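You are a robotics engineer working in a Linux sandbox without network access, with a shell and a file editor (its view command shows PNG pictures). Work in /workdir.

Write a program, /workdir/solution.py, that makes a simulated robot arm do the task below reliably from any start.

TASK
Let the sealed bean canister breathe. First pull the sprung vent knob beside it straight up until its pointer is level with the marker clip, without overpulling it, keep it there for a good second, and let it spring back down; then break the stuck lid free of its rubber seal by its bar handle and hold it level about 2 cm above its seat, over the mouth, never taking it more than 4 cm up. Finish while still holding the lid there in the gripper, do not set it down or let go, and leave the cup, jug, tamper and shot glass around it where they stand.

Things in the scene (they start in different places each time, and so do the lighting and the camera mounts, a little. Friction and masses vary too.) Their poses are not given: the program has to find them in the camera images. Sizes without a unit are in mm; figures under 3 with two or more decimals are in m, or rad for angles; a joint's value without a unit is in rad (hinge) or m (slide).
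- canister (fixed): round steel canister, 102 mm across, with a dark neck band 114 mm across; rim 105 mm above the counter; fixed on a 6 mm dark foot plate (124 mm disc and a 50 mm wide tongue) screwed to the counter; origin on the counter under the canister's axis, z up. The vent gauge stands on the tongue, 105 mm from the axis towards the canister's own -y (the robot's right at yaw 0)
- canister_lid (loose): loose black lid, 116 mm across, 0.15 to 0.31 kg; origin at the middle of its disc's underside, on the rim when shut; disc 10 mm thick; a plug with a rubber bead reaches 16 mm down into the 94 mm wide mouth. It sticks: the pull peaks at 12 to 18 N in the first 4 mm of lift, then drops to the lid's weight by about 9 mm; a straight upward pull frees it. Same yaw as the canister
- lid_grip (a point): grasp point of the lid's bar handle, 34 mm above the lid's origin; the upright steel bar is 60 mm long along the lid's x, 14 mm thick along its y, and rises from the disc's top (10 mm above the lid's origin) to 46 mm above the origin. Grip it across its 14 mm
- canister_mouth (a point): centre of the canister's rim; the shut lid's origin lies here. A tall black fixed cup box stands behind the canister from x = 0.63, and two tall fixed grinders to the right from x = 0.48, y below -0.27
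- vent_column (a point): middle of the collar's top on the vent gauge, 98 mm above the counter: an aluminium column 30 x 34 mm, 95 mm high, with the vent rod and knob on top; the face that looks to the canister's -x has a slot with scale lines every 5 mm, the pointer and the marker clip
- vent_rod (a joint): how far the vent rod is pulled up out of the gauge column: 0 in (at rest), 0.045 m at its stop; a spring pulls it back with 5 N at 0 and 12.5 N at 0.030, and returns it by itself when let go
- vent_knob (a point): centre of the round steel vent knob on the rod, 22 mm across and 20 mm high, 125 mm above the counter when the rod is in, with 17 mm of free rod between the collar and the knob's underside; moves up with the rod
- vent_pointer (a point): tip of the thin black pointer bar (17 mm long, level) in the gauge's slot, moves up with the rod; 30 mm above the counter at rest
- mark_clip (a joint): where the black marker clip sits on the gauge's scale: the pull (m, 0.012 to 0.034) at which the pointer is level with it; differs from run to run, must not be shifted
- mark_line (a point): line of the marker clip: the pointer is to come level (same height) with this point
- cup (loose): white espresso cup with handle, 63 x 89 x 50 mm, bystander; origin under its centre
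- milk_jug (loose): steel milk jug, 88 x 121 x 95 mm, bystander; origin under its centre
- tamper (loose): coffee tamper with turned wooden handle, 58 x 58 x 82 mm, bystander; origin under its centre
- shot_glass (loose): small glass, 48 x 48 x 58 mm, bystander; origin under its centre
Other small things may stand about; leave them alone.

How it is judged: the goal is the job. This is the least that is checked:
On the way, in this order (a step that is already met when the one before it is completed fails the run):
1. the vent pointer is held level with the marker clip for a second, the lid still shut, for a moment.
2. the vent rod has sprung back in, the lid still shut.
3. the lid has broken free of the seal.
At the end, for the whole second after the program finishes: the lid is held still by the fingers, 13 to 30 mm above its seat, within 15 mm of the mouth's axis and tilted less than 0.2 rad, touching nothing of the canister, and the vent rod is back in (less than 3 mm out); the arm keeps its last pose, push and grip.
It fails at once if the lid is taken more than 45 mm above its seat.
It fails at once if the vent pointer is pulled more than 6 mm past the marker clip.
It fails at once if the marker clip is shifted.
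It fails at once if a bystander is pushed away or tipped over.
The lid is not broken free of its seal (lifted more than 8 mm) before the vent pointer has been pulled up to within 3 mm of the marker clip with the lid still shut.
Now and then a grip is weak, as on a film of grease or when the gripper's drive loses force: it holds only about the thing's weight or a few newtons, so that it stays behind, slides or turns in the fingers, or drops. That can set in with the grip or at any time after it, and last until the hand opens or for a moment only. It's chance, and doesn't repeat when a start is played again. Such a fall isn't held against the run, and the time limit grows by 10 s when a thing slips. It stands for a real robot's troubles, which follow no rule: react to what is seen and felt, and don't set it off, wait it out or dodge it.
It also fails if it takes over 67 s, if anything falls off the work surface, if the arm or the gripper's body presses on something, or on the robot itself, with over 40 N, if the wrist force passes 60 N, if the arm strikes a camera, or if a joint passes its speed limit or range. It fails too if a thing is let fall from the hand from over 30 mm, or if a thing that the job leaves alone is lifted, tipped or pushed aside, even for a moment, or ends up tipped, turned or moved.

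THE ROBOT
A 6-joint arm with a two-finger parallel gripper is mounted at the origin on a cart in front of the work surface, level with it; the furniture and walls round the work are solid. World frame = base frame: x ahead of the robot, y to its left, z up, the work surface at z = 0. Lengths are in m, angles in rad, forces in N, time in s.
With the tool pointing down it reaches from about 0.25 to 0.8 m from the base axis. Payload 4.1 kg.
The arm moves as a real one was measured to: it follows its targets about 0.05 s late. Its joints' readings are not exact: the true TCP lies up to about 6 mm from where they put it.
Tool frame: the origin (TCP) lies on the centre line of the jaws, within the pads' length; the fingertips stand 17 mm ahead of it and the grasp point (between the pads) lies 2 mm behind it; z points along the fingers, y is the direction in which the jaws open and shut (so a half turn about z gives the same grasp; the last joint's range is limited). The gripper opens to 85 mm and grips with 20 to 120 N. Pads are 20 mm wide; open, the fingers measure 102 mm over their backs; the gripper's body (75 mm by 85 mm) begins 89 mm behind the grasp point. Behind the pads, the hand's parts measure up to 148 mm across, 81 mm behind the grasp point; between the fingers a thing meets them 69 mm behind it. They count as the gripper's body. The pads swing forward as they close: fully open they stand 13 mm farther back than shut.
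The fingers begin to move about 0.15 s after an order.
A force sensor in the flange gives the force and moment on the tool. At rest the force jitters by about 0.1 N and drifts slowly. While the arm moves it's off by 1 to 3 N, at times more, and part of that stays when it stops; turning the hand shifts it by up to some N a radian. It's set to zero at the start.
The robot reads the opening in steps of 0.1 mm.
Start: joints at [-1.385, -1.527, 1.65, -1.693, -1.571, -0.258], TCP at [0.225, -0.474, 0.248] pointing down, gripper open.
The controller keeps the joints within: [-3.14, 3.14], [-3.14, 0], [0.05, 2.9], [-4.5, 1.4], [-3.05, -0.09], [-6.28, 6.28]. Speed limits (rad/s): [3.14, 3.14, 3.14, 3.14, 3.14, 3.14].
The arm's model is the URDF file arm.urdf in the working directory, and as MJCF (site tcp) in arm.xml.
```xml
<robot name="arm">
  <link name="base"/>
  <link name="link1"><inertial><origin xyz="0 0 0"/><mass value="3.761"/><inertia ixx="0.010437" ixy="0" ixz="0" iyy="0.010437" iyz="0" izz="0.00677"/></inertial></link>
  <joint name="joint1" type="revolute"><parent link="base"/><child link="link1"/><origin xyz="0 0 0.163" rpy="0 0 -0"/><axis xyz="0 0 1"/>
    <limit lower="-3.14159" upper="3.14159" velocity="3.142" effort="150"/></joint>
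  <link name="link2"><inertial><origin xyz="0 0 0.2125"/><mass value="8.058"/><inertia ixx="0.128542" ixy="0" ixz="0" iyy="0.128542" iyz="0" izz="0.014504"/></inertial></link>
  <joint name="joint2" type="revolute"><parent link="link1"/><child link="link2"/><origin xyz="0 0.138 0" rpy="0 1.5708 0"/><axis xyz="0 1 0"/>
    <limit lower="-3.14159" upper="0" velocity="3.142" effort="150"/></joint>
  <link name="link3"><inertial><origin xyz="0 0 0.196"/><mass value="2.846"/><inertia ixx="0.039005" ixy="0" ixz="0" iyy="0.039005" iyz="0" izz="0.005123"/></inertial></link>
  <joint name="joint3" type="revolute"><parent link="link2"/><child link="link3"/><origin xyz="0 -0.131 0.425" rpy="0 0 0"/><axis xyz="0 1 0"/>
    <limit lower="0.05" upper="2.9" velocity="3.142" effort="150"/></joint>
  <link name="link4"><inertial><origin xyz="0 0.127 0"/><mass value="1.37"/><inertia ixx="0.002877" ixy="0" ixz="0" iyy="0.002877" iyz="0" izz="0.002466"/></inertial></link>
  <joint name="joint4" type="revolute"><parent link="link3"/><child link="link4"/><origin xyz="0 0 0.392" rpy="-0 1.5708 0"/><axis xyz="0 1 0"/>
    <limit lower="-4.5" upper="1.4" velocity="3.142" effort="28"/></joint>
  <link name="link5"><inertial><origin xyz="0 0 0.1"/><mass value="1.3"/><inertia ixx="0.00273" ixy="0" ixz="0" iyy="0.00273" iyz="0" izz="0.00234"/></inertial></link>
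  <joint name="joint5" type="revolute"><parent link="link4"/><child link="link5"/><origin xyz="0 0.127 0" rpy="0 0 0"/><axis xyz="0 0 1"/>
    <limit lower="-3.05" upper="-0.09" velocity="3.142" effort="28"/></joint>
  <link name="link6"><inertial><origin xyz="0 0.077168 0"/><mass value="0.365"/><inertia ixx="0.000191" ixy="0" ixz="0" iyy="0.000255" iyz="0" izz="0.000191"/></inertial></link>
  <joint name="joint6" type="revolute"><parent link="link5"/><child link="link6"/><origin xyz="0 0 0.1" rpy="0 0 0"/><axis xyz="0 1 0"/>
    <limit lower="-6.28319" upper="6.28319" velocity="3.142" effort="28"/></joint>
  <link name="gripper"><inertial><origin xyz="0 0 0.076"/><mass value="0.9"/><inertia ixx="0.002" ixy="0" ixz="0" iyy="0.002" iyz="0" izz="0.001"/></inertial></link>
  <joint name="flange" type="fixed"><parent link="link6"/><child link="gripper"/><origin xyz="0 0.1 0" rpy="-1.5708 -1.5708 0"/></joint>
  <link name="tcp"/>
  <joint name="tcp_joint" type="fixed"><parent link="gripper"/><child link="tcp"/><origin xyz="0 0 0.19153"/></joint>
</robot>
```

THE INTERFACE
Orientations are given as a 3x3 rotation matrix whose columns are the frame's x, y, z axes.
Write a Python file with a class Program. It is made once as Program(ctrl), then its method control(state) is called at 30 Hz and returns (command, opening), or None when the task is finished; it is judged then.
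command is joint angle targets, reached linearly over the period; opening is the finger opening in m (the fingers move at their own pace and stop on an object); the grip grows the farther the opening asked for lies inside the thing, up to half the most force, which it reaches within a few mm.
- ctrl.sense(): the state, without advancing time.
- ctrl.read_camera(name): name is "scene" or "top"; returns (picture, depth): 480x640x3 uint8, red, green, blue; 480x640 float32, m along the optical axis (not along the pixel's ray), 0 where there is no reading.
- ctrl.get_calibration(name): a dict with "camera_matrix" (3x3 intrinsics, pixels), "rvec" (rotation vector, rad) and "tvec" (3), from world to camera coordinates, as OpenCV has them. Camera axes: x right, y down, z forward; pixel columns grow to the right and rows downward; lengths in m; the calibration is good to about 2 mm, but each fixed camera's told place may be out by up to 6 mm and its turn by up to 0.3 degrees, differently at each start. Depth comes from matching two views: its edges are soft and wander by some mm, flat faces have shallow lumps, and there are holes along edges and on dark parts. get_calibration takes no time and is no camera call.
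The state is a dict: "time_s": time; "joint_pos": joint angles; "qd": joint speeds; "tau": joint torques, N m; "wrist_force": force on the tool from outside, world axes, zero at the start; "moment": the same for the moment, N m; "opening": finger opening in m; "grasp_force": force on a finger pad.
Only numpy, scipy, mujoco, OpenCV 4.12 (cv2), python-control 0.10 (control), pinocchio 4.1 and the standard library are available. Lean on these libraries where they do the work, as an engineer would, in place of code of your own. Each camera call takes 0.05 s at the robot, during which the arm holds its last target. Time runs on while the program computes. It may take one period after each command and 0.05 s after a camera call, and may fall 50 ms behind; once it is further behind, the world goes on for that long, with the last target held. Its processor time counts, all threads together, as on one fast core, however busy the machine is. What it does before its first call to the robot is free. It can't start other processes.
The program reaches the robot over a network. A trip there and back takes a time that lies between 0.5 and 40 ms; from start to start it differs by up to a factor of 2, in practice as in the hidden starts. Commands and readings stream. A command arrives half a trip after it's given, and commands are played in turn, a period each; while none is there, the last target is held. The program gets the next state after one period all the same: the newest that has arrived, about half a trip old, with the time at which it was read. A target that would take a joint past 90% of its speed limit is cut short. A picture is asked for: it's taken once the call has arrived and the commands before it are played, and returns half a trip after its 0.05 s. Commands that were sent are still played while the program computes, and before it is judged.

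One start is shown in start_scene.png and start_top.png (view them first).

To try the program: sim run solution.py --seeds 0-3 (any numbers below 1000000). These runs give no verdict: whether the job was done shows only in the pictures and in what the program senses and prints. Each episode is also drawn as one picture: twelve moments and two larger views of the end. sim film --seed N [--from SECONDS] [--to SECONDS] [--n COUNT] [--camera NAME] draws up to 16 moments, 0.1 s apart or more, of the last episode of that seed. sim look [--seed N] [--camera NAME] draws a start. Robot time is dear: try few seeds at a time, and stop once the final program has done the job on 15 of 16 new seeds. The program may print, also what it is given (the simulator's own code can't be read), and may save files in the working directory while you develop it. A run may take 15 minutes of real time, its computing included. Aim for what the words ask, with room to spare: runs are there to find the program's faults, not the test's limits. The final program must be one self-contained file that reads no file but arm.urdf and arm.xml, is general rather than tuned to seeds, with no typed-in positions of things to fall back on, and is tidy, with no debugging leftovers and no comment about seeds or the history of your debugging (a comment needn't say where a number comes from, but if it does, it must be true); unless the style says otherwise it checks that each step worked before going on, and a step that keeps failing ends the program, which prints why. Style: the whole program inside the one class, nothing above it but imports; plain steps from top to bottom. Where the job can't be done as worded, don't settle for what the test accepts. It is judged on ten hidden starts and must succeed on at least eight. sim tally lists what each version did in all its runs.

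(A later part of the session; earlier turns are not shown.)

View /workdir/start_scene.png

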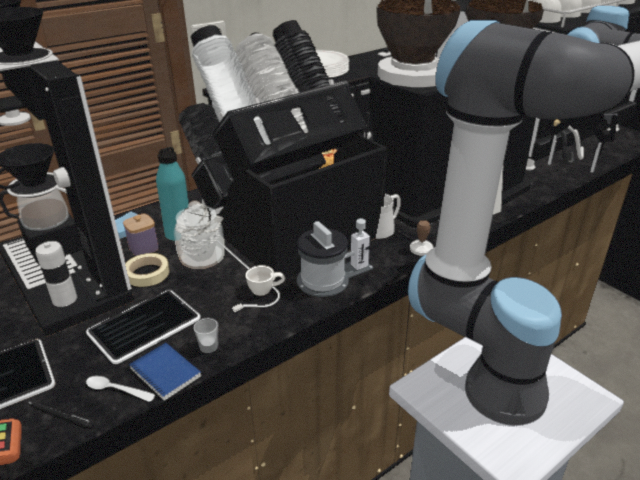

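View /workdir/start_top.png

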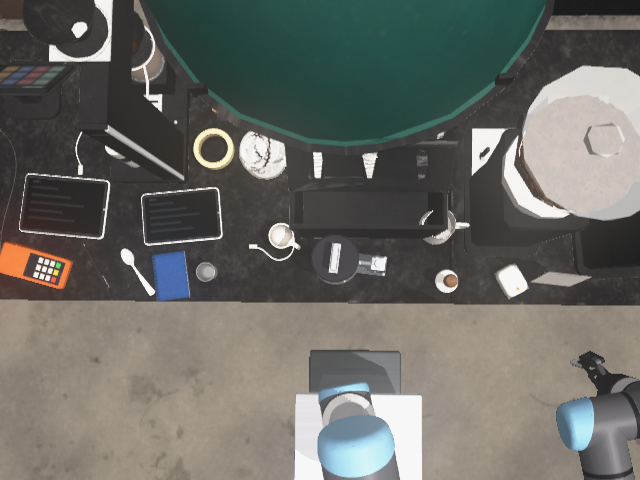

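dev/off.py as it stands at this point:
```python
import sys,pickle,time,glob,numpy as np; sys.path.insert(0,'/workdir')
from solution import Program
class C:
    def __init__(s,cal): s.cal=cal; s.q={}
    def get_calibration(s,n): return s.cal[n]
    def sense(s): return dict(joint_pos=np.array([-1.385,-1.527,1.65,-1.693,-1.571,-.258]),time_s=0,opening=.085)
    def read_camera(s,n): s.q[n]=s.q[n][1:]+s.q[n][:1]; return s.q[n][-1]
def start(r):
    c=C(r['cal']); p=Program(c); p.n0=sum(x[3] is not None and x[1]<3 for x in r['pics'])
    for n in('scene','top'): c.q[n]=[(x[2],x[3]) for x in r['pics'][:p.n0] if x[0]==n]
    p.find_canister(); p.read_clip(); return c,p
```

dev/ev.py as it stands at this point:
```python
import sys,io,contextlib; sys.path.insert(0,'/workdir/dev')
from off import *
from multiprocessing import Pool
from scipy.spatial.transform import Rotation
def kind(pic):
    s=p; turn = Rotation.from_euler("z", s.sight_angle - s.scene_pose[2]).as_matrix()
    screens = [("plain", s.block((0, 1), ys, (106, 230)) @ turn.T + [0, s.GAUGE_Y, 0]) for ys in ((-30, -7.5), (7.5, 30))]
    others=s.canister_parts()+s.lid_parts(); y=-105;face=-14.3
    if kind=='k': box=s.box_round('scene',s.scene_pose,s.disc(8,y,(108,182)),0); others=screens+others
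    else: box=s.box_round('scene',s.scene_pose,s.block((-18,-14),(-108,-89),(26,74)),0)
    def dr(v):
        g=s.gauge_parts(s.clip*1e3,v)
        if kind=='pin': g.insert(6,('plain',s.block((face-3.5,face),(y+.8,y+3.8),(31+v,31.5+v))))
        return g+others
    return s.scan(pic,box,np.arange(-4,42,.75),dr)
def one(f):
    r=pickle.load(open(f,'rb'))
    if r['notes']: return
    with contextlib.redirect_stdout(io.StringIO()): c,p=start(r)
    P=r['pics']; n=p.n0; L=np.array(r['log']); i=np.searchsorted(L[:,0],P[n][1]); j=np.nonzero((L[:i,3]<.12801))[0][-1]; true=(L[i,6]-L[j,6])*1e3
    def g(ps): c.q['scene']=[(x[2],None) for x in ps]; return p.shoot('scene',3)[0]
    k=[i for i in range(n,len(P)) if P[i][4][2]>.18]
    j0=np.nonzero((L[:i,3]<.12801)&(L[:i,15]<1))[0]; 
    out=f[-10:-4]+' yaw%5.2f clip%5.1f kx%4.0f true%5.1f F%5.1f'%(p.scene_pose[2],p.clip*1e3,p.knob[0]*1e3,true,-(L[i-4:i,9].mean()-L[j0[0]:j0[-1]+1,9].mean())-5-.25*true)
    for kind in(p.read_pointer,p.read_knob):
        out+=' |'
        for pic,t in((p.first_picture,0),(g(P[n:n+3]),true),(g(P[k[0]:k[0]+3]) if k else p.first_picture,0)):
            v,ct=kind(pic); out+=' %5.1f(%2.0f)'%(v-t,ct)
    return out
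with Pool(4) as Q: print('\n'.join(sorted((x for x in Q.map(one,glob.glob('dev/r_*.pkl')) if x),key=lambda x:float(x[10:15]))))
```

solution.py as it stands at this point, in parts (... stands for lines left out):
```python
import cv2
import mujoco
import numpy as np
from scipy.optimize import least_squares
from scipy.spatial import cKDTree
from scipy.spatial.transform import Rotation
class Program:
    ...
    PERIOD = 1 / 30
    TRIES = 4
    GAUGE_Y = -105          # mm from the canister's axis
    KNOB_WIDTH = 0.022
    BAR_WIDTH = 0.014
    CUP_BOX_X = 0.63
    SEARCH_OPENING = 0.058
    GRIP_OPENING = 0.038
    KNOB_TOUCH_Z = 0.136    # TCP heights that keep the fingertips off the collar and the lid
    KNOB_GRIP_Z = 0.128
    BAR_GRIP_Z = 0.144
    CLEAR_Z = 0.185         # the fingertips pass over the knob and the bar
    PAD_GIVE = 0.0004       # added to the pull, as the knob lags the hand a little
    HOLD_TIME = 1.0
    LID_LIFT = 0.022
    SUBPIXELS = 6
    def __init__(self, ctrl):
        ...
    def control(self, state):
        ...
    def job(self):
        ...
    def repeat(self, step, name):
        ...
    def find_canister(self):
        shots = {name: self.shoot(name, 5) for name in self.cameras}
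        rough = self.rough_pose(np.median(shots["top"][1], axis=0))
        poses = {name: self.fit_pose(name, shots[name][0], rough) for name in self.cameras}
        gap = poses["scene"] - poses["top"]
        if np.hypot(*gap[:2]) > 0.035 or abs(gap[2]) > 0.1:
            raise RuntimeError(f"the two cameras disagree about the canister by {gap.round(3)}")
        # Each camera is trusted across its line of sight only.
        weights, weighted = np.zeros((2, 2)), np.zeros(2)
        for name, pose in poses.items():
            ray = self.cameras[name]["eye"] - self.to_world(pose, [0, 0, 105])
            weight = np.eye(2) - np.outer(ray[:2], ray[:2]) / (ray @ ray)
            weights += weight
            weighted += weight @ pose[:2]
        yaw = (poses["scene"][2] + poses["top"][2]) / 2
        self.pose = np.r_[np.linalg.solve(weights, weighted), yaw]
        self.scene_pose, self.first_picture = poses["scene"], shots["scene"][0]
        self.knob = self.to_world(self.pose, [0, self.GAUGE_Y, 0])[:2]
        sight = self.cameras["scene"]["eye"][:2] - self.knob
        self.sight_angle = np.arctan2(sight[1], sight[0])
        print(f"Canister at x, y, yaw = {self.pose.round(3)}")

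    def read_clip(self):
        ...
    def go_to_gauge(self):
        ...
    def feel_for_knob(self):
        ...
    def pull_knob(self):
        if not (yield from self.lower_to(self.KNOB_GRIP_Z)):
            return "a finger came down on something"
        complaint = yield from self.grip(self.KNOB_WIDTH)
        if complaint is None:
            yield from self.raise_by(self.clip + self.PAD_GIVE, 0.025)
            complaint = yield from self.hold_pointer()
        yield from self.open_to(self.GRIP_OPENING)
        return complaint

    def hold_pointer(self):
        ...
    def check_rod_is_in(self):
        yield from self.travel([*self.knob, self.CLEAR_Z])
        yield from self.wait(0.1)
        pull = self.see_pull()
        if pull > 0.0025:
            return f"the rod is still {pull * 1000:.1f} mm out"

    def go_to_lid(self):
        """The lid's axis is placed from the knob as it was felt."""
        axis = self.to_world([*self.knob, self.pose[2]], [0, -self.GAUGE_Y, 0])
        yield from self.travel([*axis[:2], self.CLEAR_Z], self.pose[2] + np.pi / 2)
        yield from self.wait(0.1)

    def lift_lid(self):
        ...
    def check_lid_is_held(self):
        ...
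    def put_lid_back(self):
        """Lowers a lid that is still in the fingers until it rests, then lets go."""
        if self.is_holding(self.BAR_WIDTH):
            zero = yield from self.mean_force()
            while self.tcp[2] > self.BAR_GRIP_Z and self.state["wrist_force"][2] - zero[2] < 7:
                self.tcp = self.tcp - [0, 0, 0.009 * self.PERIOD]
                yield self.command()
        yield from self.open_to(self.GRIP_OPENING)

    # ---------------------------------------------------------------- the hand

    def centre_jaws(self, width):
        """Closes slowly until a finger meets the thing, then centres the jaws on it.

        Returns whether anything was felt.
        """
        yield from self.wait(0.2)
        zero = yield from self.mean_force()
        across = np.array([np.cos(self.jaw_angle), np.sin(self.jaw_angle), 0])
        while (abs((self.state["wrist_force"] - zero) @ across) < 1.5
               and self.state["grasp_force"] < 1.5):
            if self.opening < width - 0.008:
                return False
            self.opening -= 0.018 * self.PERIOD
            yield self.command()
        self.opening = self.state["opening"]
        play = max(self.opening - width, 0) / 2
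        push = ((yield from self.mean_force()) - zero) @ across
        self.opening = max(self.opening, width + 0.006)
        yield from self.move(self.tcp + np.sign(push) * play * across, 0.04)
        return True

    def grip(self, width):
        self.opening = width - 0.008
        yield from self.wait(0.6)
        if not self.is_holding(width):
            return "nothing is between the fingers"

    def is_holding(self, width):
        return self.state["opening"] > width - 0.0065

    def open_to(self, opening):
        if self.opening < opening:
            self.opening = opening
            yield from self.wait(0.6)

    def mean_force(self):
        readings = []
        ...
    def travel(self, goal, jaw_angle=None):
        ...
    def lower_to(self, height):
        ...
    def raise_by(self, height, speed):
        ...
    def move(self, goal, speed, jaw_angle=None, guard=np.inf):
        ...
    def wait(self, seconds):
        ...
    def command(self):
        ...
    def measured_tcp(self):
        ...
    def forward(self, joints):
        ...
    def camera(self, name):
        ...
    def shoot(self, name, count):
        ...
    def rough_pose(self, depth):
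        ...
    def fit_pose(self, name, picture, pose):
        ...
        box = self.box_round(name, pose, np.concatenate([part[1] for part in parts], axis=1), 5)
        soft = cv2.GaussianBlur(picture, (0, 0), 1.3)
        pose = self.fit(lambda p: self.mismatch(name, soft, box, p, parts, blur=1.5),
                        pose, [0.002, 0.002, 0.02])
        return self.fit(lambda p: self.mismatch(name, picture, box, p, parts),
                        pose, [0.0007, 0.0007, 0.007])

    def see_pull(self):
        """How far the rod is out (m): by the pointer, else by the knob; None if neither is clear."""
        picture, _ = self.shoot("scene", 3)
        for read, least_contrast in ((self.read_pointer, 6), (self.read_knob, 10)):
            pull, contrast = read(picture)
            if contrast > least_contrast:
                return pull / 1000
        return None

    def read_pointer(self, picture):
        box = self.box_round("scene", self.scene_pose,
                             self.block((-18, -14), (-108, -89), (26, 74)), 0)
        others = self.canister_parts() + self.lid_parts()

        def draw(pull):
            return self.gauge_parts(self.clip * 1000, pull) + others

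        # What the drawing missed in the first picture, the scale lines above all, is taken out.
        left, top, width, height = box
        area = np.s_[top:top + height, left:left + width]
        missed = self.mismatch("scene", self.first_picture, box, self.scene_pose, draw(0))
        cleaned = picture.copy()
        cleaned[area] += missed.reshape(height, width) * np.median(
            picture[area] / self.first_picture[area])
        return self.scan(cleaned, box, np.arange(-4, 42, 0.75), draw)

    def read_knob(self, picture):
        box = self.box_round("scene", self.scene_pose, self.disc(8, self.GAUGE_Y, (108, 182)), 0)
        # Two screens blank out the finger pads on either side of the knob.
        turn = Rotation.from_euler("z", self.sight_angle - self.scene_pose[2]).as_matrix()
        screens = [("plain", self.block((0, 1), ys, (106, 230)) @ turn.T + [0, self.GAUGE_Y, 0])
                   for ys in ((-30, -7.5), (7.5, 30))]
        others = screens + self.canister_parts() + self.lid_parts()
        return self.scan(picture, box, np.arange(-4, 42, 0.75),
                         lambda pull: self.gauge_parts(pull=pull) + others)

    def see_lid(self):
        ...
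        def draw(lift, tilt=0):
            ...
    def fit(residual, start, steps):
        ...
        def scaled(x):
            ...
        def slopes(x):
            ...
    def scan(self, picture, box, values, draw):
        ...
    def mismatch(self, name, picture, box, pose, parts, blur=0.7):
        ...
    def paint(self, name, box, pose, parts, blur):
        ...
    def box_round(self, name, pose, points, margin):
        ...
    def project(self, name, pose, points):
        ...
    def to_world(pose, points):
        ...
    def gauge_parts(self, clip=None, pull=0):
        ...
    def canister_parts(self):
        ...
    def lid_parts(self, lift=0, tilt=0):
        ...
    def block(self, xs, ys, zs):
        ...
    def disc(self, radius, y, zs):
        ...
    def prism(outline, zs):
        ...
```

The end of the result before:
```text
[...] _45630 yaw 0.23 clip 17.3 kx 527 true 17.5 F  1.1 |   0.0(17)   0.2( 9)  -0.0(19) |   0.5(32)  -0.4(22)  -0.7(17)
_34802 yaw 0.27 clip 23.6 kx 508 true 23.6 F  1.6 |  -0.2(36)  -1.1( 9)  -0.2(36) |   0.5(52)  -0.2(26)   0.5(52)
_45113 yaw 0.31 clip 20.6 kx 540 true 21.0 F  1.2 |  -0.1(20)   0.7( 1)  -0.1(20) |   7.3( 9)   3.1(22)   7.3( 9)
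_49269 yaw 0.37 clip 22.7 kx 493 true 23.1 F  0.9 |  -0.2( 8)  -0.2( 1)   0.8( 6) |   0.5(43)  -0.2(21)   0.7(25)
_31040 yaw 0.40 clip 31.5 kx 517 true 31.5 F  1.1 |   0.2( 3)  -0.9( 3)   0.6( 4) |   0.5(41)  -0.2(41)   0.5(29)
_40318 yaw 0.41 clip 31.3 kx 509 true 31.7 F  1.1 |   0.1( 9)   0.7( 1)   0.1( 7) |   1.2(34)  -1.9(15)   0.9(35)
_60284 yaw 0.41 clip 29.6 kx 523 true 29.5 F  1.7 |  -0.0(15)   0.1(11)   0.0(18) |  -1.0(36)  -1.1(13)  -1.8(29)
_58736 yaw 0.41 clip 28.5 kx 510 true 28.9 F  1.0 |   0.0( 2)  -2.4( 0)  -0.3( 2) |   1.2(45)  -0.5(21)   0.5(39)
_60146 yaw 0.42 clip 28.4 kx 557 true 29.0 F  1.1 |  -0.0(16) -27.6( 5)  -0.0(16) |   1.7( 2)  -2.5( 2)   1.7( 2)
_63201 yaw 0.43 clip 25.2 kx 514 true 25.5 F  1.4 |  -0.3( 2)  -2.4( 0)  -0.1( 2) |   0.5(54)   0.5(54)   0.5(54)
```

```bash
cd /workdir; export OMP_NUM_THREADS=1 OPENBLAS_NUM_THREADS=1; cat > dev/ed6.py <<'E'
s=open('solution.py').read()
def sub(a,b,new):
    global s
    i=s.index(a); j=s.index(b,i); s=s[:i]+new+s[j:]
def rep(a,b):
    global s
    assert a in s,a
    s=s.replace(a,b)
sub("    def see_pull","    def read_knob",'''    def see_pull(self):
        """How far the rod is out (m), as read from the pointer and from the knob.

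        Either may be hidden or stand before clutter; only clear readings are returned.
        """
        picture, _ = self.shoot("scene", 3)
        readings = ((*self.read_pointer(picture), 5), (*self.read_knob(picture), 10))
        return np.array([pull / 1000 for pull, contrast, least in readings if contrast > least])

    def read_pointer(self, picture):
        box = self.box_round("scene", self.scene_pose,
                             self.block((-18, -14), (-108, -89), (26, 74)), 0)
        others = self.canister_parts() + self.lid_parts()
        return self.scan(picture, box, np.arange(-4, 42, 0.75),
                         lambda pull: self.gauge_parts(self.clip * 1000, pull) + others)

''')
sub("        complaint = yield from self.grip(self.KNOB","    def go_to_lid",'''        zero = yield from self.mean_force()
        complaint = yield from self.grip(self.KNOB_WIDTH)
        if complaint is None:
            yield from self.raise_by(self.clip + self.PAD_GIVE, 0.025)
            complaint = yield from self.hold_pointer(zero)
        yield from self.open_to(self.GRIP_OPENING)
        return complaint

    def hold_pointer(self, zero):
        """Holds still; before and after, the pull must be right to the wrist and to the camera."""
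        least_load = self.SPRING_PRELOAD + self.SPRING_RATE * self.clip - 1
        for pause in (0, self.HOLD_TIME):
            yield from self.wait(pause)
            load = (zero - (yield from self.mean_force()))[2]
            pulls = self.see_pull()
            found = f"load {load:.1f} N, seen at {(pulls * 1000).round(1)} mm"
            # A slip can only leave the knob short of the hand, so that is the tight side.
            level = (pulls > self.clip - 0.0024) & (pulls < self.clip + 0.004)
            if load < least_load or (len(pulls) and not level.any()):
                return f"the pointer is off the clip: {found}"
            least_load = load - 1
        print(f"Pointer held: {found}")

    def check_rod_is_in(self):
        yield from self.travel([*self.knob, self.CLEAR_Z])
        yield from self.wait(0.1)
        pulls = self.see_pull()
        if len(pulls) and pulls.min() > 0.0025:
            return f"the rod is still {pulls.min() * 1000:.1f} mm out"
        print(f"Knob let go: seen at {(pulls * 1000).round(1)} mm")

''')
rep("    CUP_BOX_X","    SPRING_PRELOAD = 5      # N\n    SPRING_RATE = 250       # N/m\n    CUP_BOX_X")
rep('''        if np.hypot(*gap[:2]) > 0.035 or abs(gap[2]) > 0.1:''','''        if np.hypot(*gap[:2]) > 0.035 or abs(gap[2]) > 0.25:''')
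rep('''        yaw = (poses["scene"][2] + poses["top"][2]) / 2
        self.pose = np.r_[np.linalg.solve(weights, weighted), yaw]
''','''        # The yaw is the scene camera's: from above, the cup box can hide the gauge.
        self.pose = np.r_[np.linalg.solve(weights, weighted), poses["scene"][2]]
''')
open('solution.py','w').write(s)
E
python3 dev/ed6.py; python3 dev/ev.py
cat > dev/bs.py <<'E'
import sys,io,contextlib; sys.path.insert(0,'/workdir/dev')
from off import *
from multiprocessing import Pool
def one(f):
    r=pickle.load(open(f,'rb'))
    with contextlib.redirect_stdout(io.StringIO()): c,p=start(r)
    top=p.shoot('top',4); ro=p.rough_pose(np.median(top[1],0)); tp=p.fit_pose('top',top[0],ro)
    e=[np.abs((p.fit_pose('scene',p.first_picture,p.scene_pose+d)-p.scene_pose)*[1e3,1e3,100]).max() for d in([.02,.012,0],[-.02,-.012,0],[.015,-.02,.1],[-.015,.02,-.1],[0,0,.2],[0,0,-.2],[.012,.01,-.2],[-.012,-.01,.2])]
    felt=r['vars']['pose'] if r['notes'] else None; L=np.array(r['log']); k=L[np.nonzero(L[:,3]<.12801)[0][0],1:3]
    return '%s rough %s top %s felt-seen %s basin %s'%(f[-10:-4],((ro-p.scene_pose)*[1e3,1e3,1]).round(2),((tp-p.scene_pose)*[1e3,1e3,1]).round(2),((k-p.knob)*1e3).round(1),np.round(e,1))
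np.set_printoptions(suppress=True,linewidth=200)
with Pool(4) as Q: print('\n'.join(Q.map(one,glob.glob('dev/r_*.pkl'))))
E
python3 dev/bs.py
```

```text
_45474 yaw-0.26 clip 23.0 kx 450 true 23.5 F  0.4 |   0.5(28)   0.7(16)   0.5(29) |   1.1( 4)   8.5( 4)  41.7( 8)
_56584 yaw-0.22 clip 32.1 kx 488 true 32.1 F  1.3 |   0.0(26)  -0.1(18)   0.5(30) |   0.5(39)  -0.2(17)   0.4(22)
_28411 yaw-0.22 clip 33.0 kx 487 true 33.0 F  0.6 |  -0.5(26)  -0.9( 9)  -0.5(25) |   0.5(48)   1.3(52)   0.5(54)
_60020 yaw-0.10 clip 33.1 kx 468 true 33.5 F  1.3 |   0.2(33)   0.0(19)   0.4(36) |  -0.2(47)   0.2(19)  -0.3(19)
_54620 yaw 0.15 clip 28.5 kx 477 true 28.6 F  1.6 |   0.6(22)  -1.0( 8)   0.6(20) |   0.5(36)  -0.4(21)   1.2(28)
_46520 yaw 0.18 clip 23.5 kx 498 true 23.8 F  0.8 |  -0.2(22)   0.8( 7)   0.4(17) |  -0.3(28)   0.1(19)  -0.7( 5)
_52188 yaw 0.19 clip 24.0 kx 476 true 24.3 F  0.5 |   0.1(24)  -0.7( 7)  -0.0(24) |  -0.3(45)  -1.0(21)  -0.2(42)
_38923 yaw 0.20 clip 26.5 kx 499 true 27.0 F  0.2 |  -0.3(25)  -1.3( 6)  -0.4(19) |   0.5(45)   0.7(57)   0.5(46)
_45630 yaw 0.23 clip 17.3 kx 527 true 17.5 F  1.1 |   0.8(15)  -0.2(11)   0.8(17) |   0.5(32)  -0.4(22)  -0.7(17)
_34802 yaw 0.27 clip 23.6 kx 507 true 23.6 F  1.6 |  -0.3(34)  -1.4(14)  -0.3(34) |   0.5(52)  -0.2(26)   0.5(52)
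_45113 yaw 0.31 clip 20.6 kx 544 true 21.0 F  1.2 |   0.8(17)   0.3( 6)   0.8(17) |   7.3( 9)   3.1(22)   7.3( 9)
_49269 yaw 0.37 clip 22.7 kx 493 true 23.1 F  0.9 |  -0.1( 7)  -0.6( 3)   0.0( 5) |   0.5(43)  -0.2(21)   0.7(25)
_31040 yaw 0.40 clip 31.5 kx 516 true 31.5 F  1.1 |  -0.5( 1)  -1.8( 2)  -0.1( 3) |   0.5(41)  -0.2(41)   0.5(29)
_40318 yaw 0.41 clip 31.3 kx 508 true 31.7 F  1.1 |   0.8( 8) -29.7( 2)   0.8(10) |   1.2(34)  -1.9(15)   1.0(35)
_60284 yaw 0.41 clip 29.6 kx 523 true 29.5 F  1.7 |   0.5(13)  -0.1( 6)   0.5(16) |  -1.0(36)  -1.1(13)  -1.8(29)
_58736 yaw 0.41 clip 28.5 kx 509 true 28.9 F  1.0 |  21.2( 0)  -4.8( 2)  20.6( 0) |   1.2(45)  -0.5(21)   0.5(39)
_60146 yaw 0.42 clip 28.4 kx 560 true 29.0 F  1.1 |  -1.4( 7) -27.9( 2)  -1.4( 7) |   1.7( 2)  -2.5( 2)   1.7( 2)
_63201 yaw 0.43 clip 25.2 kx 513 true 25.5 F  1.4 |  33.6( 1)   7.7( 1)  32.4( 0) |   0.5(54)   0.5(54)   0.5(54)
_40318 rough [-9.08 -8.14 -0.03] top [-5.98 -6.78  0.01] felt-seen [ 5.  -3.1] basin [0.1 0.  0.1 0.2 0.1 0.1 0.  0.1]
_38923 rough [ 0.37  3.47 -0.02] top [3.2  3.53 0.02] felt-seen [-4.1 -2.4] basin [0.1 0.2 0.2 0.3 0.1 0.  0.1 0.1]
_60146 rough [-1.55 -2.89 -0.2 ] top [-0.91 -6.53 -0.06] felt-seen [-2.5 -0.9] basin [0.3 0.1 0.1 0.3 0.1 0.1 0.1 0.1]
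_60284 rough [15.7  -3.42  0.03] top [13.51  0.62  0.01] felt-seen [ 2.3 -1.5] basin [0.  0.1 0.1 0.1 0.  0.  0.  0.1]
_63201 rough [-3.91  7.23 -0.03] top [-2.58  3.59  0.01] felt-seen [-5.6 -1.7] basin [0.4 0.1 0.1 0.1 0.2 0.  0.  0. ]
_45113 rough [-5.57 10.81 -0.07] top [-7.38  6.53 -0.08] felt-seen [ 7.  -2.1] basin [0.1 0.1 0.2 0.  0.2 0.  0.1 0.3]
_54620 rough [-4.46 -4.19  0.01] top [-5.89 -5.75  0.01] felt-seen [0.1 0.1] basin [0.1 0.  0.  0.1 0.  0.  0.  0.1]
_56584 rough [-11.08   3.18   0.02] top [-5.72  0.13 -0.  ] felt-seen [ 5.3 -4.8] basin [0.1 0.1 0.1 0.4 0.  0.2 0.2 0. ]
_52188 rough [-7.59 -3.5  -0.05] top [-6.59 -8.96  0.  ] felt-seen [0.2 0.2] basin [0.1 0.3 0.2 0.1 0.1 0.  0.1 0.1]
_64801 rough [ 16.68 -15.23  -0.05] top [ 15.63 -11.06  -0.01] felt-seen [-0.1  0. ] basin [0.2 0.2 0.3 0.3 0.4 0.2 0.  0.4]
_28411 rough [-1.13 15.43  0.02] top [-1.64  8.36  0.01] felt-seen [-2.6 -3.8] basin [0.1 0.2 0.  0.2 0.1 0.2 0.  0.1]
_45474 rough [ 0.91 14.26  0.  ] top [ 0.7  17.24  0.03] felt-seen [ 4.8 -7.6] basin [0.3 0.1 0.4 0.1 0.2 0.1 0.2 0.3]
_31040 rough [-1.73 10.45 -0.04] top [-2.15  7.44  0.01] felt-seen [ 1.8 -3.3] basin [0.1 0.1 0.1 0.1 0.1 0.1 0.  0. ]
_56017 rough [-4.1   4.32 -0.03] top [-6.17 -2.61 -0.  ] felt-seen [-0.  0.] basin [0.1 0.2 0.1 0.1 0.1 0.1 0.1 0.1]
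_58736 rough [ 3.6  10.39 -0.01] top [ 6.06 10.16  0.01] felt-seen [ 0.4 -1.7] basin [0.1 0.2 0.1 0.2 0.2 0.  0.1 0.2]
_49269 rough [ 6.18 11.11 -0.03] top [ 3.83 11.   -0.01] felt-seen [ 3.2 -7.9] basin [0.1 0.2 0.1 0.2 0.1 0.1 0.2 0.1]
_60020 rough [-3.45  2.51  0.02] top [-3.18 -2.72  0.01] felt-seen [ 2.8 -4.8] basin [0.3 0.1 0.2 0.4 0.2 0.1 0.1 0.1]
_45630 rough [2.8  4.96 0.03] top [3.25 1.88 0.01] felt-seen [-1.4 -2.9] basin [0.1 0.3 0.  0.1 0.1 0.1 0.1 0.2]
_46520 rough [  4.46 -10.75  -0.06] top [ 3.3  -9.01 -0.01] felt-seen [-0.4 -4.9] basin [0.1 0.2 0.2 0.1 0.  0.1 0.1 0.1]
_34802 rough [-6.99  2.99 -0.03] top [-6.4   1.86  0.01] felt-seen [2.9 5. ] basin [0.2 0.1 0.  0.  0.  0.  0.  0. ]
```

```bash
cd /workdir; sed -n 17,38p solution.py; sed -n '/def find_canister/,/def go_to_lid/p' solution.py; awk 'length>100' solution.py; sim run solution.py --seeds 103,107 | grep -v drawn
```

```text

    PERIOD = 1 / 30
    TRIES = 4
    GAUGE_Y = -105          # mm from the canister's axis
    KNOB_WIDTH = 0.022
    BAR_WIDTH = 0.014
    SPRING_PRELOAD = 5      # N
    SPRING_RATE = 250       # N/m
    CUP_BOX_X = 0.63
    SEARCH_OPENING = 0.058
    GRIP_OPENING = 0.038
    KNOB_TOUCH_Z = 0.136    # TCP heights that keep the fingertips off the collar and the lid
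    KNOB_GRIP_Z = 0.128
    BAR_GRIP_Z = 0.144
    CLEAR_Z = 0.185         # the fingertips pass over the knob and the bar
    PAD_GIVE = 0.0004       # added to the pull, as the knob lags the hand a little
    HOLD_TIME = 1.0
    LID_LIFT = 0.022
    SUBPIXELS = 6

    def __init__(self, ctrl):
        self.model = mujoco.MjModel.from_xml_path("arm.xml")
    def find_canister(self):
        shots = {name: self.shoot(name, 5) for name in self.cameras}
        rough = self.rough_pose(np.median(shots["top"][1], axis=0))
        poses = {name: self.fit_pose(name, shots[name][0], rough) for name in self.cameras}
        gap = poses["scene"] - poses["top"]
        if np.hypot(*gap[:2]) > 0.035 or abs(gap[2]) > 0.25:
            raise RuntimeError(f"the two cameras disagree about the canister by {gap.round(3)}")
        # Each camera is trusted across its line of sight only.
        weights, weighted = np.zeros((2, 2)), np.zeros(2)
        for name, pose in poses.items():
            ray = self.cameras[name]["eye"] - self.to_world(pose, [0, 0, 105])
            weight = np.eye(2) - np.outer(ray[:2], ray[:2]) / (ray @ ray)
            weights += weight
            weighted += weight @ pose[:2]
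        # The yaw is the scene camera's: from above, the cup box can hide the gauge.
        self.pose = np.r_[np.linalg.solve(weights, weighted), poses["scene"][2]]
        self.scene_pose, self.first_picture = poses["scene"], shots["scene"][0]
        self.knob = self.to_world(self.pose, [0, self.GAUGE_Y, 0])[:2]
        sight = self.cameras["scene"]["eye"][:2] - self.knob
        self.sight_angle = np.arctan2(sight[1], sight[0])
        print(f"Canister at x, y, yaw = {self.pose.round(3)}")

    def read_clip(self):
        box = self.box_round("scene", self.scene_pose,
                             self.block((-18, -12), (-124, -105), (30, 80)), 1)
        others = self.canister_parts() + self.lid_parts()
        clip, contrast = self.scan(self.first_picture, box, np.arange(8, 38.1, 0.5),
                                   lambda height: self.gauge_parts(clip=height) + others)
        if contrast < 2:
            raise RuntimeError("the marker clip cannot be made out")
        self.clip = np.clip(clip, 12, 34) / 1000
        print(f"Marker clip at {clip:.1f} mm")

    def go_to_gauge(self):
        """Comes in from the front, clear of the grinders."""
        self.opening = self.SEARCH_OPENING
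        yield from self.move([*(self.knob - [0.14, 0]), self.tcp[2]], 0.35, self.sight_angle)
        yield from self.wait(0.2)
        yield from self.travel([*self.knob, self.CLEAR_Z])

    def feel_for_knob(self):
        """Touches the knob along the camera's line of sight, then across it.

        That leaves the jaws so that the camera sees the knob between them.
        """
        if not (yield from self.lower_to(self.KNOB_TOUCH_Z)):
            return "a finger came down on something"
        felt = []
        for angle in (self.sight_angle, self.sight_angle + np.pi / 2):
            yield from self.open_to(self.SEARCH_OPENING)
            yield from self.travel(self.tcp, angle)
            felt.append((yield from self.centre_jaws(self.KNOB_WIDTH)))
        if not all(felt):
            return "the fingers missed it"
        self.knob = self.tcp[:2].copy()
        yield from self.wait(0.2)

    def pull_knob(self):
        if not (yield from self.lower_to(self.KNOB_GRIP_Z)):
            return "a finger came down on something"
        zero = yield from self.mean_force()
        complaint = yield from self.grip(self.KNOB_WIDTH)
        if complaint is None:
            yield from self.raise_by(self.clip + self.PAD_GIVE, 0.025)
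            complaint = yield from self.hold_pointer(zero)
        yield from self.open_to(self.GRIP_OPENING)
        return complaint

    def hold_pointer(self, zero):
        """Holds still; before and after, the pull must be right to the wrist and to the camera."""
        least_load = self.SPRING_PRELOAD + self.SPRING_RATE * self.clip - 1
        for pause in (0, self.HOLD_TIME):
            yield from self.wait(pause)
            load = (zero - (yield from self.mean_force()))[2]
            pulls = self.see_pull()
            found = f"load {load:.1f} N, seen at {(pulls * 1000).round(1)} mm"
            # A slip can only leave the knob short of the hand, so that is the tight side.
            level = (pulls > self.clip - 0.0024) & (pulls < self.clip + 0.004)
            if load < least_load or (len(pulls) and not level.any()):
                return f"the pointer is off the clip: {found}"
            least_load = load - 1
        print(f"Pointer held: {found}")

    def check_rod_is_in(self):
        yield from self.travel([*self.knob, self.CLEAR_Z])
        yield from self.wait(0.1)
        pulls = self.see_pull()
        if len(pulls) and pulls.min() > 0.0025:
            return f"the rod is still {pulls.min() * 1000:.1f} mm out"
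        print(f"Knob let go: seen at {(pulls * 1000).round(1)} mm")

    def go_to_lid(self):
seed 103: ran (32.27 s, 1.62 s of it while the program computed)
  peaks (forces smoothed over 0.04 s; joint_speed as a share of its limit): {'wrist_N': 19.71, 'joint_speed': 0.58}
  printed:
    Canister at x, y, yaw = [ 0.477  0.026 -0.264]
    Marker clip at 23.0 mm
    Pointer held: load 11.6 N, seen at [24.] mm
    Knob let go: seen at [0.5] mm
    Lid held 21.2 mm up, tilt -0.03 rad, grip 61 N
    Done at 30.9 s
seed 107: ran (34.8 s, 2.25 s of it while the program computed)
  peaks (forces smoothed over 0.04 s; joint_speed as a share of its limit): {'wrist_N': 20.41, 'joint_speed': 0.58}
  printed:
    Canister at x, y, yaw = [0.518 0.149 0.417]
    Marker clip at 28.4 mm
    Pointer held: load 13.0 N, seen at [] mm
    Knob let go: seen at [-1.5] mm
    Lid held 21.9 mm up, tilt 0.01 rad, grip 61 N
    Done at 33.5 s
2 run
```

```bash
cd /workdir; python3 - <<'E'
s=open('solution.py').read()
s=s.replace('f"load {load:.1f} N, seen at {(pulls * 1000).round(1)} mm"','f"load {load:.1f} N, {self.describe(pulls)}"')
s=s.replace('''        print(f"Knob let go: seen at {(pulls * 1000).round(1)} mm")
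''','''        print(f"Knob let go: {self.describe(pulls)}")

    @staticmethod
    def describe(pulls):
        return " and ".join(f"seen at {pull * 1000:.1f} mm" for pull in pulls) or "no clear view"
''')
open('solution.py','w').write(s)
E
md5sum solution.py; sim run solution.py --seeds 200-207 | tee dev/f1.txt
```

```text
cf2a883e915d75602c09453141209c8c  solution.py
seed 200: ran (33.53 s, 1.72 s of it while the program computed)
  peaks (forces smoothed over 0.04 s; joint_speed as a share of its limit): {'wrist_N': 22.37, 'joint_speed': 0.58}
  printed:
    Canister at x, y, yaw = [ 0.498  0.109 -0.162]
    Marker clip at 14.1 mm
    Pointer held: load 10.3 N, seen at 14.6 mm and seen at 15.5 mm
    Knob let go: seen at -0.2 mm and seen at 1.3 mm
    Lid held 20.7 mm up, tilt -0.01 rad, grip 61 N
    Done at 32.2 s
seed 201: ran (34.09 s, 1.38 s of it while the program computed)
  peaks (forces smoothed over 0.04 s; joint_speed as a share of its limit): {'wrist_N': 20.66, 'joint_speed': 0.58}
  printed:
    Canister at x, y, yaw = [0.515 0.091 0.155]
    Marker clip at 31.9 mm
    Pointer held: load 13.4 N, seen at 32.0 mm and seen at 32.3 mm
    Knob let go: seen at 0.5 mm and seen at 0.5 mm
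    Lid held 21.5 mm up, tilt 0.03 rad, grip 61 N
    Done at 32.8 s
seed 202: ran (34.34 s, 1.66 s of it while the program computed)
  peaks (forces smoothed over 0.04 s; joint_speed as a share of its limit): {'wrist_N': 20.26, 'joint_speed': 0.58}
  printed:
    Canister at x, y, yaw = [0.52  0.085 0.029]
    Marker clip at 31.3 mm
    Pointer held: load 14.4 N, seen at 31.3 mm and seen at 31.3 mm
    Knob let go: seen at -0.1 mm and seen at 0.5 mm
    Lid held 20.9 mm up, tilt 0.06 rad, grip 61 N
    Done at 33.0 s
seed 203: ran (33.87 s, 1.65 s of it while the program computed)
  peaks (forces smoothed over 0.04 s; joint_speed as a share of its limit): {'wrist_N': 19.11, 'joint_speed': 0.58}
  printed:
    Canister at x, y, yaw = [0.478 0.142 0.114]
    Marker clip at 32.4 mm
    Pointer held: load 14.0 N, seen at 31.7 mm and seen at 32.3 mm
    Knob let go: seen at -0.2 mm and seen at 0.5 mm
    Lid held 21.0 mm up, tilt 0.01 rad, grip 64 N
    Done at 32.5 s
seed 204: ran (34.91 s, 2.49 s of it while the program computed)
  peaks (forces smoothed over 0.04 s; joint_speed as a share of its limit): {'wrist_N': 18.14, 'joint_speed': 0.58}
  printed:
    Canister at x, y, yaw = [0.498 0.164 0.441]
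    Marker clip at 19.2 mm
    Pointer held: load 10.5 N, seen at 19.2 mm and seen at 17.7 mm
    Knob let go: seen at 0.7 mm and seen at -2.2 mm
    Lid held 21.4 mm up, tilt 0.02 rad, grip 60 N
    Done at 33.6 s
seed 205: ran (33.98 s, 1.61 s of it while the program computed)
  peaks (forces smoothed over 0.04 s; joint_speed as a share of its limit): {'wrist_N': 21.31, 'joint_speed': 0.58}
  printed:
    Canister at x, y, yaw = [ 0.519  0.077 -0.003]
    Marker clip at 32.4 mm
    Pointer held: load 14.2 N, seen at 31.8 mm and seen at 32.7 mm
    Knob let go: seen at -1.0 mm and seen at 1.0 mm
    Lid held 20.5 mm up, tilt 0.05 rad, grip 61 N
    Done at 32.7 s
seed 206: ran (33.51 s, 1.76 s of it while the program computed)
  peaks (forces smoothed over 0.04 s; joint_speed as a share of its limit): {'wrist_N': 20.92, 'joint_speed': 0.58}
  printed:
    Canister at x, y, yaw = [ 0.507  0.06  -0.046]
    Marker clip at 26.4 mm
    Pointer held: load 13.1 N, seen at 25.9 mm and seen at 26.8 mm
    Knob let go: seen at -0.1 mm and seen at -0.2 mm
    Lid held 21.6 mm up, tilt 0.03 rad, grip 61 N
    Done at 32.2 s
seed 207: ran (33.77 s, 1.84 s of it while the program computed)
  peaks (forces smoothed over 0.04 s; joint_speed as a share of its limit): {'wrist_N': 18.82, 'joint_speed': 0.58}
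  printed:
    Canister at x, y, yaw = [ 0.482  0.156 -0.153]
    Marker clip at 28.0 mm
    Pointer held: load 13.3 N, seen at 28.0 mm and seen at 29.0 mm
    Knob let go: seen at -0.4 mm and seen at 0.5 mm
    Lid held 20.4 mm up, tilt -0.03 rad, grip 60 N
    Done at 32.5 s
seed 200 drawn, picture: /workdir/pics/film_53_200.png
seed 201 drawn, picture: /workdir/pics/film_53_201.png
seed 202 drawn, picture: /workdir/pics/film_53_202.png
seed 203 drawn, picture: /workdir/pics/film_53_203.png
seed 204 drawn, picture: /workdir/pics/film_53_204.png
seed 205 drawn, picture: /workdir/pics/film_53_205.png
seed 206 drawn, picture: /workdir/pics/film_53_206.png
seed 207 drawn, picture: /workdir/pics/film_53_207.png
8 run
```

```bash
cd /workdir; sim run solution.py --seeds 208-215 | tee dev/f2.txt | grep -v drawn; sim tally; python3 - <<'E'
import cv2,re,numpy as np
fs=re.findall(r'/workdir/pics/\S+png',open('dev/f1.txt').read()+open('dev/f2.txt').read())
ims=[]
for f in fs:
    a=cv2.imread(f); c=np.clip(a[835:975,820:990]*1.5,0,255).astype(np.uint8); c=cv2.resize(c,None,fx=2.6,fy=2.6,interpolation=cv2.INTER_CUBIC); cv2.putText(c,f[-7:-4],(4,20),0,.7,(0,255,255),2); ims.append(c)
cv2.imwrite('dev/a.png',np.vstack([np.hstack(ims[i:i+4]) for i in range(0,16,4)]))
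E
```

View /workdir/dev/a.png

```text
seed 208: ran (33.75 s, 1.64 s of it while the program computed)
  peaks (forces smoothed over 0.04 s; joint_speed as a share of its limit): {'wrist_N': 18.59, 'joint_speed': 0.58}
  printed:
    Canister at x, y, yaw = [0.492 0.161 0.322]
    Marker clip at 17.7 mm
    Pointer held: load 10.6 N, seen at 17.1 mm and seen at 18.6 mm
    Knob let go: seen at 0.0 mm and seen at 0.9 mm
    Lid held 21.2 mm up, tilt -0.01 rad, grip 60 N
    Done at 32.4 s
seed 209: ran (33.41 s, 1.99 s of it while the program computed)
  peaks (forces smoothed over 0.04 s; joint_speed as a share of its limit): {'wrist_N': 20.4, 'joint_speed': 0.58}
  printed:
    Canister at x, y, yaw = [ 0.473  0.096 -0.284]
    Marker clip at 15.2 mm
    Pointer held: load 10.1 N, seen at 14.8 mm and seen at 15.5 mm
    Knob let go: seen at -0.2 mm and seen at -1.0 mm
    Lid held 20.8 mm up, tilt -0.02 rad, grip 61 N
    Done at 32.1 s
seed 210: ran (34.48 s, 2.52 s of it while the program computed)
  peaks (forces smoothed over 0.04 s; joint_speed as a share of its limit): {'wrist_N': 19.89, 'joint_speed': 0.58}
  printed:
    Canister at x, y, yaw = [0.513 0.146 0.374]
    Marker clip at 18.0 mm
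    Pointer held: load 10.8 N, seen at 17.8 mm and seen at 20.6 mm
    Knob let go: seen at 0.3 mm and seen at 2.1 mm
    Lid held 21.2 mm up, tilt 0.01 rad, grip 61 N
    Done at 33.2 s
seed 211: ran (34.28 s, 2.12 s of it while the program computed)
  peaks (forces smoothed over 0.04 s; joint_speed as a share of its limit): {'wrist_N': 20.85, 'joint_speed': 0.58}
  printed:
    Canister at x, y, yaw = [0.492 0.129 0.345]
    Marker clip at 18.8 mm
    Pointer held: load 10.8 N, seen at 18.3 mm and seen at 19.2 mm
    Knob let go: seen at 0.5 mm and seen at -0.2 mm
    Lid held 21.1 mm up, tilt 0.01 rad, grip 61 N
    Done at 33.0 s
seed 212: ran (44.93 s, 2.51 s of it while the program computed)
  peaks (forces smoothed over 0.04 s; joint_speed as a share of its limit): {'wrist_N': 20.38, 'joint_speed': 0.58}
  printed:
    Canister at x, y, yaw = [0.506 0.101 0.043]
    Marker clip at 27.0 mm
    Pointer held: load 12.8 N, seen at 26.9 mm and seen at 28.8 mm
    Knob let go: seen at 0.6 mm and seen at 0.9 mm
    36.0 s, lifting the lid: the lid slipped: 0.2 mm up, tilt 0.01 rad, grip 7 N, load changed -0.1 N
    Lid held 21.7 mm up, tilt 0.03 rad, grip 61 N
    Done at 43.6 s
seed 213: ran (33.73 s, 1.67 s of it while the program computed)
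  peaks (forces smoothed over 0.04 s; joint_speed as a share of its limit): {'wrist_N': 22.67, 'joint_speed': 0.58}
  printed:
    Canister at x, y, yaw = [0.465 0.13  0.337]
    Marker clip at 20.1 mm
    Pointer held: load 10.9 N, seen at 20.4 mm and seen at 20.0 mm
    Knob let go: seen at 0.7 mm and seen at 0.5 mm
    Lid held 20.7 mm up, tilt 0.00 rad, grip 61 N
    Done at 32.4 s
seed 214: ran (33.52 s, 1.63 s of it while the program computed)
  peaks (forces smoothed over 0.04 s; joint_speed as a share of its limit): {'wrist_N': 22.15, 'joint_speed': 0.58}
  printed:
    Canister at x, y, yaw = [0.458 0.066 0.386]
    Marker clip at 21.4 mm
    Pointer held: load 11.9 N, seen at 22.7 mm and seen at 20.7 mm
    Knob let go: seen at 1.5 mm and seen at -0.3 mm
    Lid held 21.4 mm up, tilt 0.01 rad, grip 61 N
    Done at 32.2 s
seed 215: ran (34.23 s, 2.64 s of it while the program computed)
  peaks (forces smoothed over 0.04 s; joint_speed as a share of its limit): {'wrist_N': 19.66, 'joint_speed': 0.58}
  printed:
    Canister at x, y, yaw = [ 0.51  -0.001  0.334]
    Marker clip at 30.5 mm
    Pointer held: load 13.2 N, seen at 29.9 mm and seen at 33.5 mm
    Knob let go: seen at -0.3 mm and seen at 6.4 mm
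    Lid held 20.9 mm up, tilt -0.00 rad, grip 61 N
    Done at 32.9 s
8 run
version 1, probe.py: 4 runs, on seeds 0-3; peak wrist force 0 N, highest fall 0 mm, largest shift of a thing to be left alone 0 mm
version 2, probe.py: 10 runs, on seeds 4-13; peak wrist force 0 N, highest fall 0 mm, largest shift of a thing to be left alone 0 mm
version 3, rec.py: 2 runs, on seeds 2,5; peak wrist force 21 N, highest fall 0 mm, largest shift of a thing to be left alone 0 mm
version 4, rec.py: 6 runs, on seeds 0,3-4,12,20-21; peak wrist force 23 N, highest fall 0 mm, largest shift of a thing to be left alone 0 mm
version 5, rec.py: 5 runs, on seeds 31,34,37,43,49; peak wrist force 26 N, highest fall 0 mm, largest shift of a thing to be left alone 0 mm
version 6, rec.py: 5 runs, on seeds 32,38,41,44,50; peak wrist force 23 N, highest fall 0 mm, largest shift of a thing to be left alone 0 mm
version 7, solution.py: 9 runs, on seeds 41,100-107; peak wrist force 23 N, highest fall 0 mm, largest shift of a thing to be left alone 0 mm
version 8, rec.py: 2 runs, on seeds 103,107; peak wrist force 14 N, highest fall 0 mm, largest shift of a thing to be left alone 0 mm
version 9, solution.py: 2 runs, on seeds 103,107; peak wrist force 20 N, highest fall 0 mm, largest shift of a thing to be left alone 0 mm
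version 10, solution.py as it stands: 16 runs, on seeds 200-215; peak wrist force 23 N, highest fall 0 mm, largest shift of a thing to be left alone 0 mm
```

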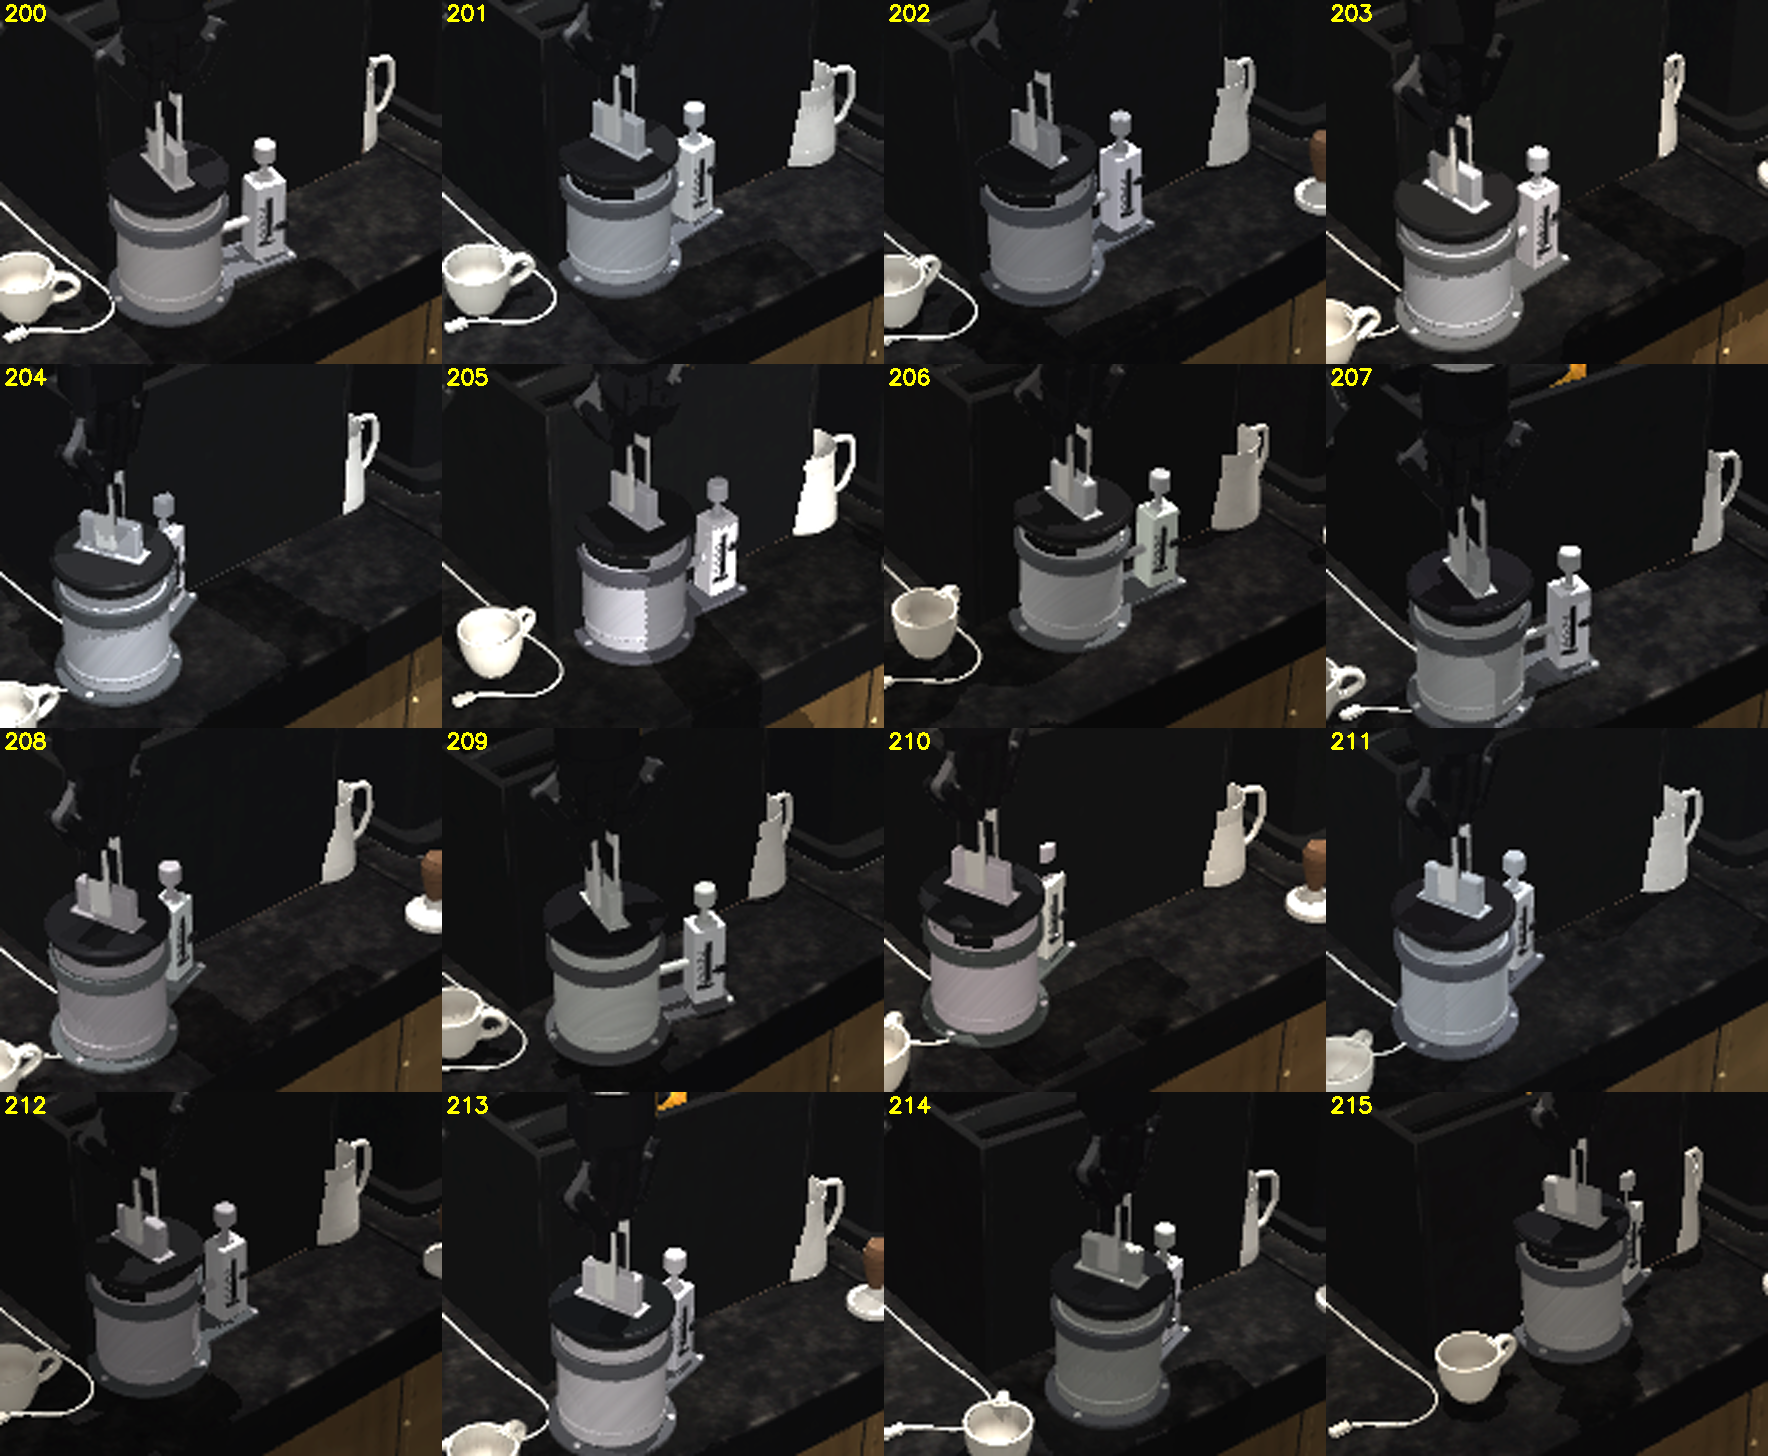

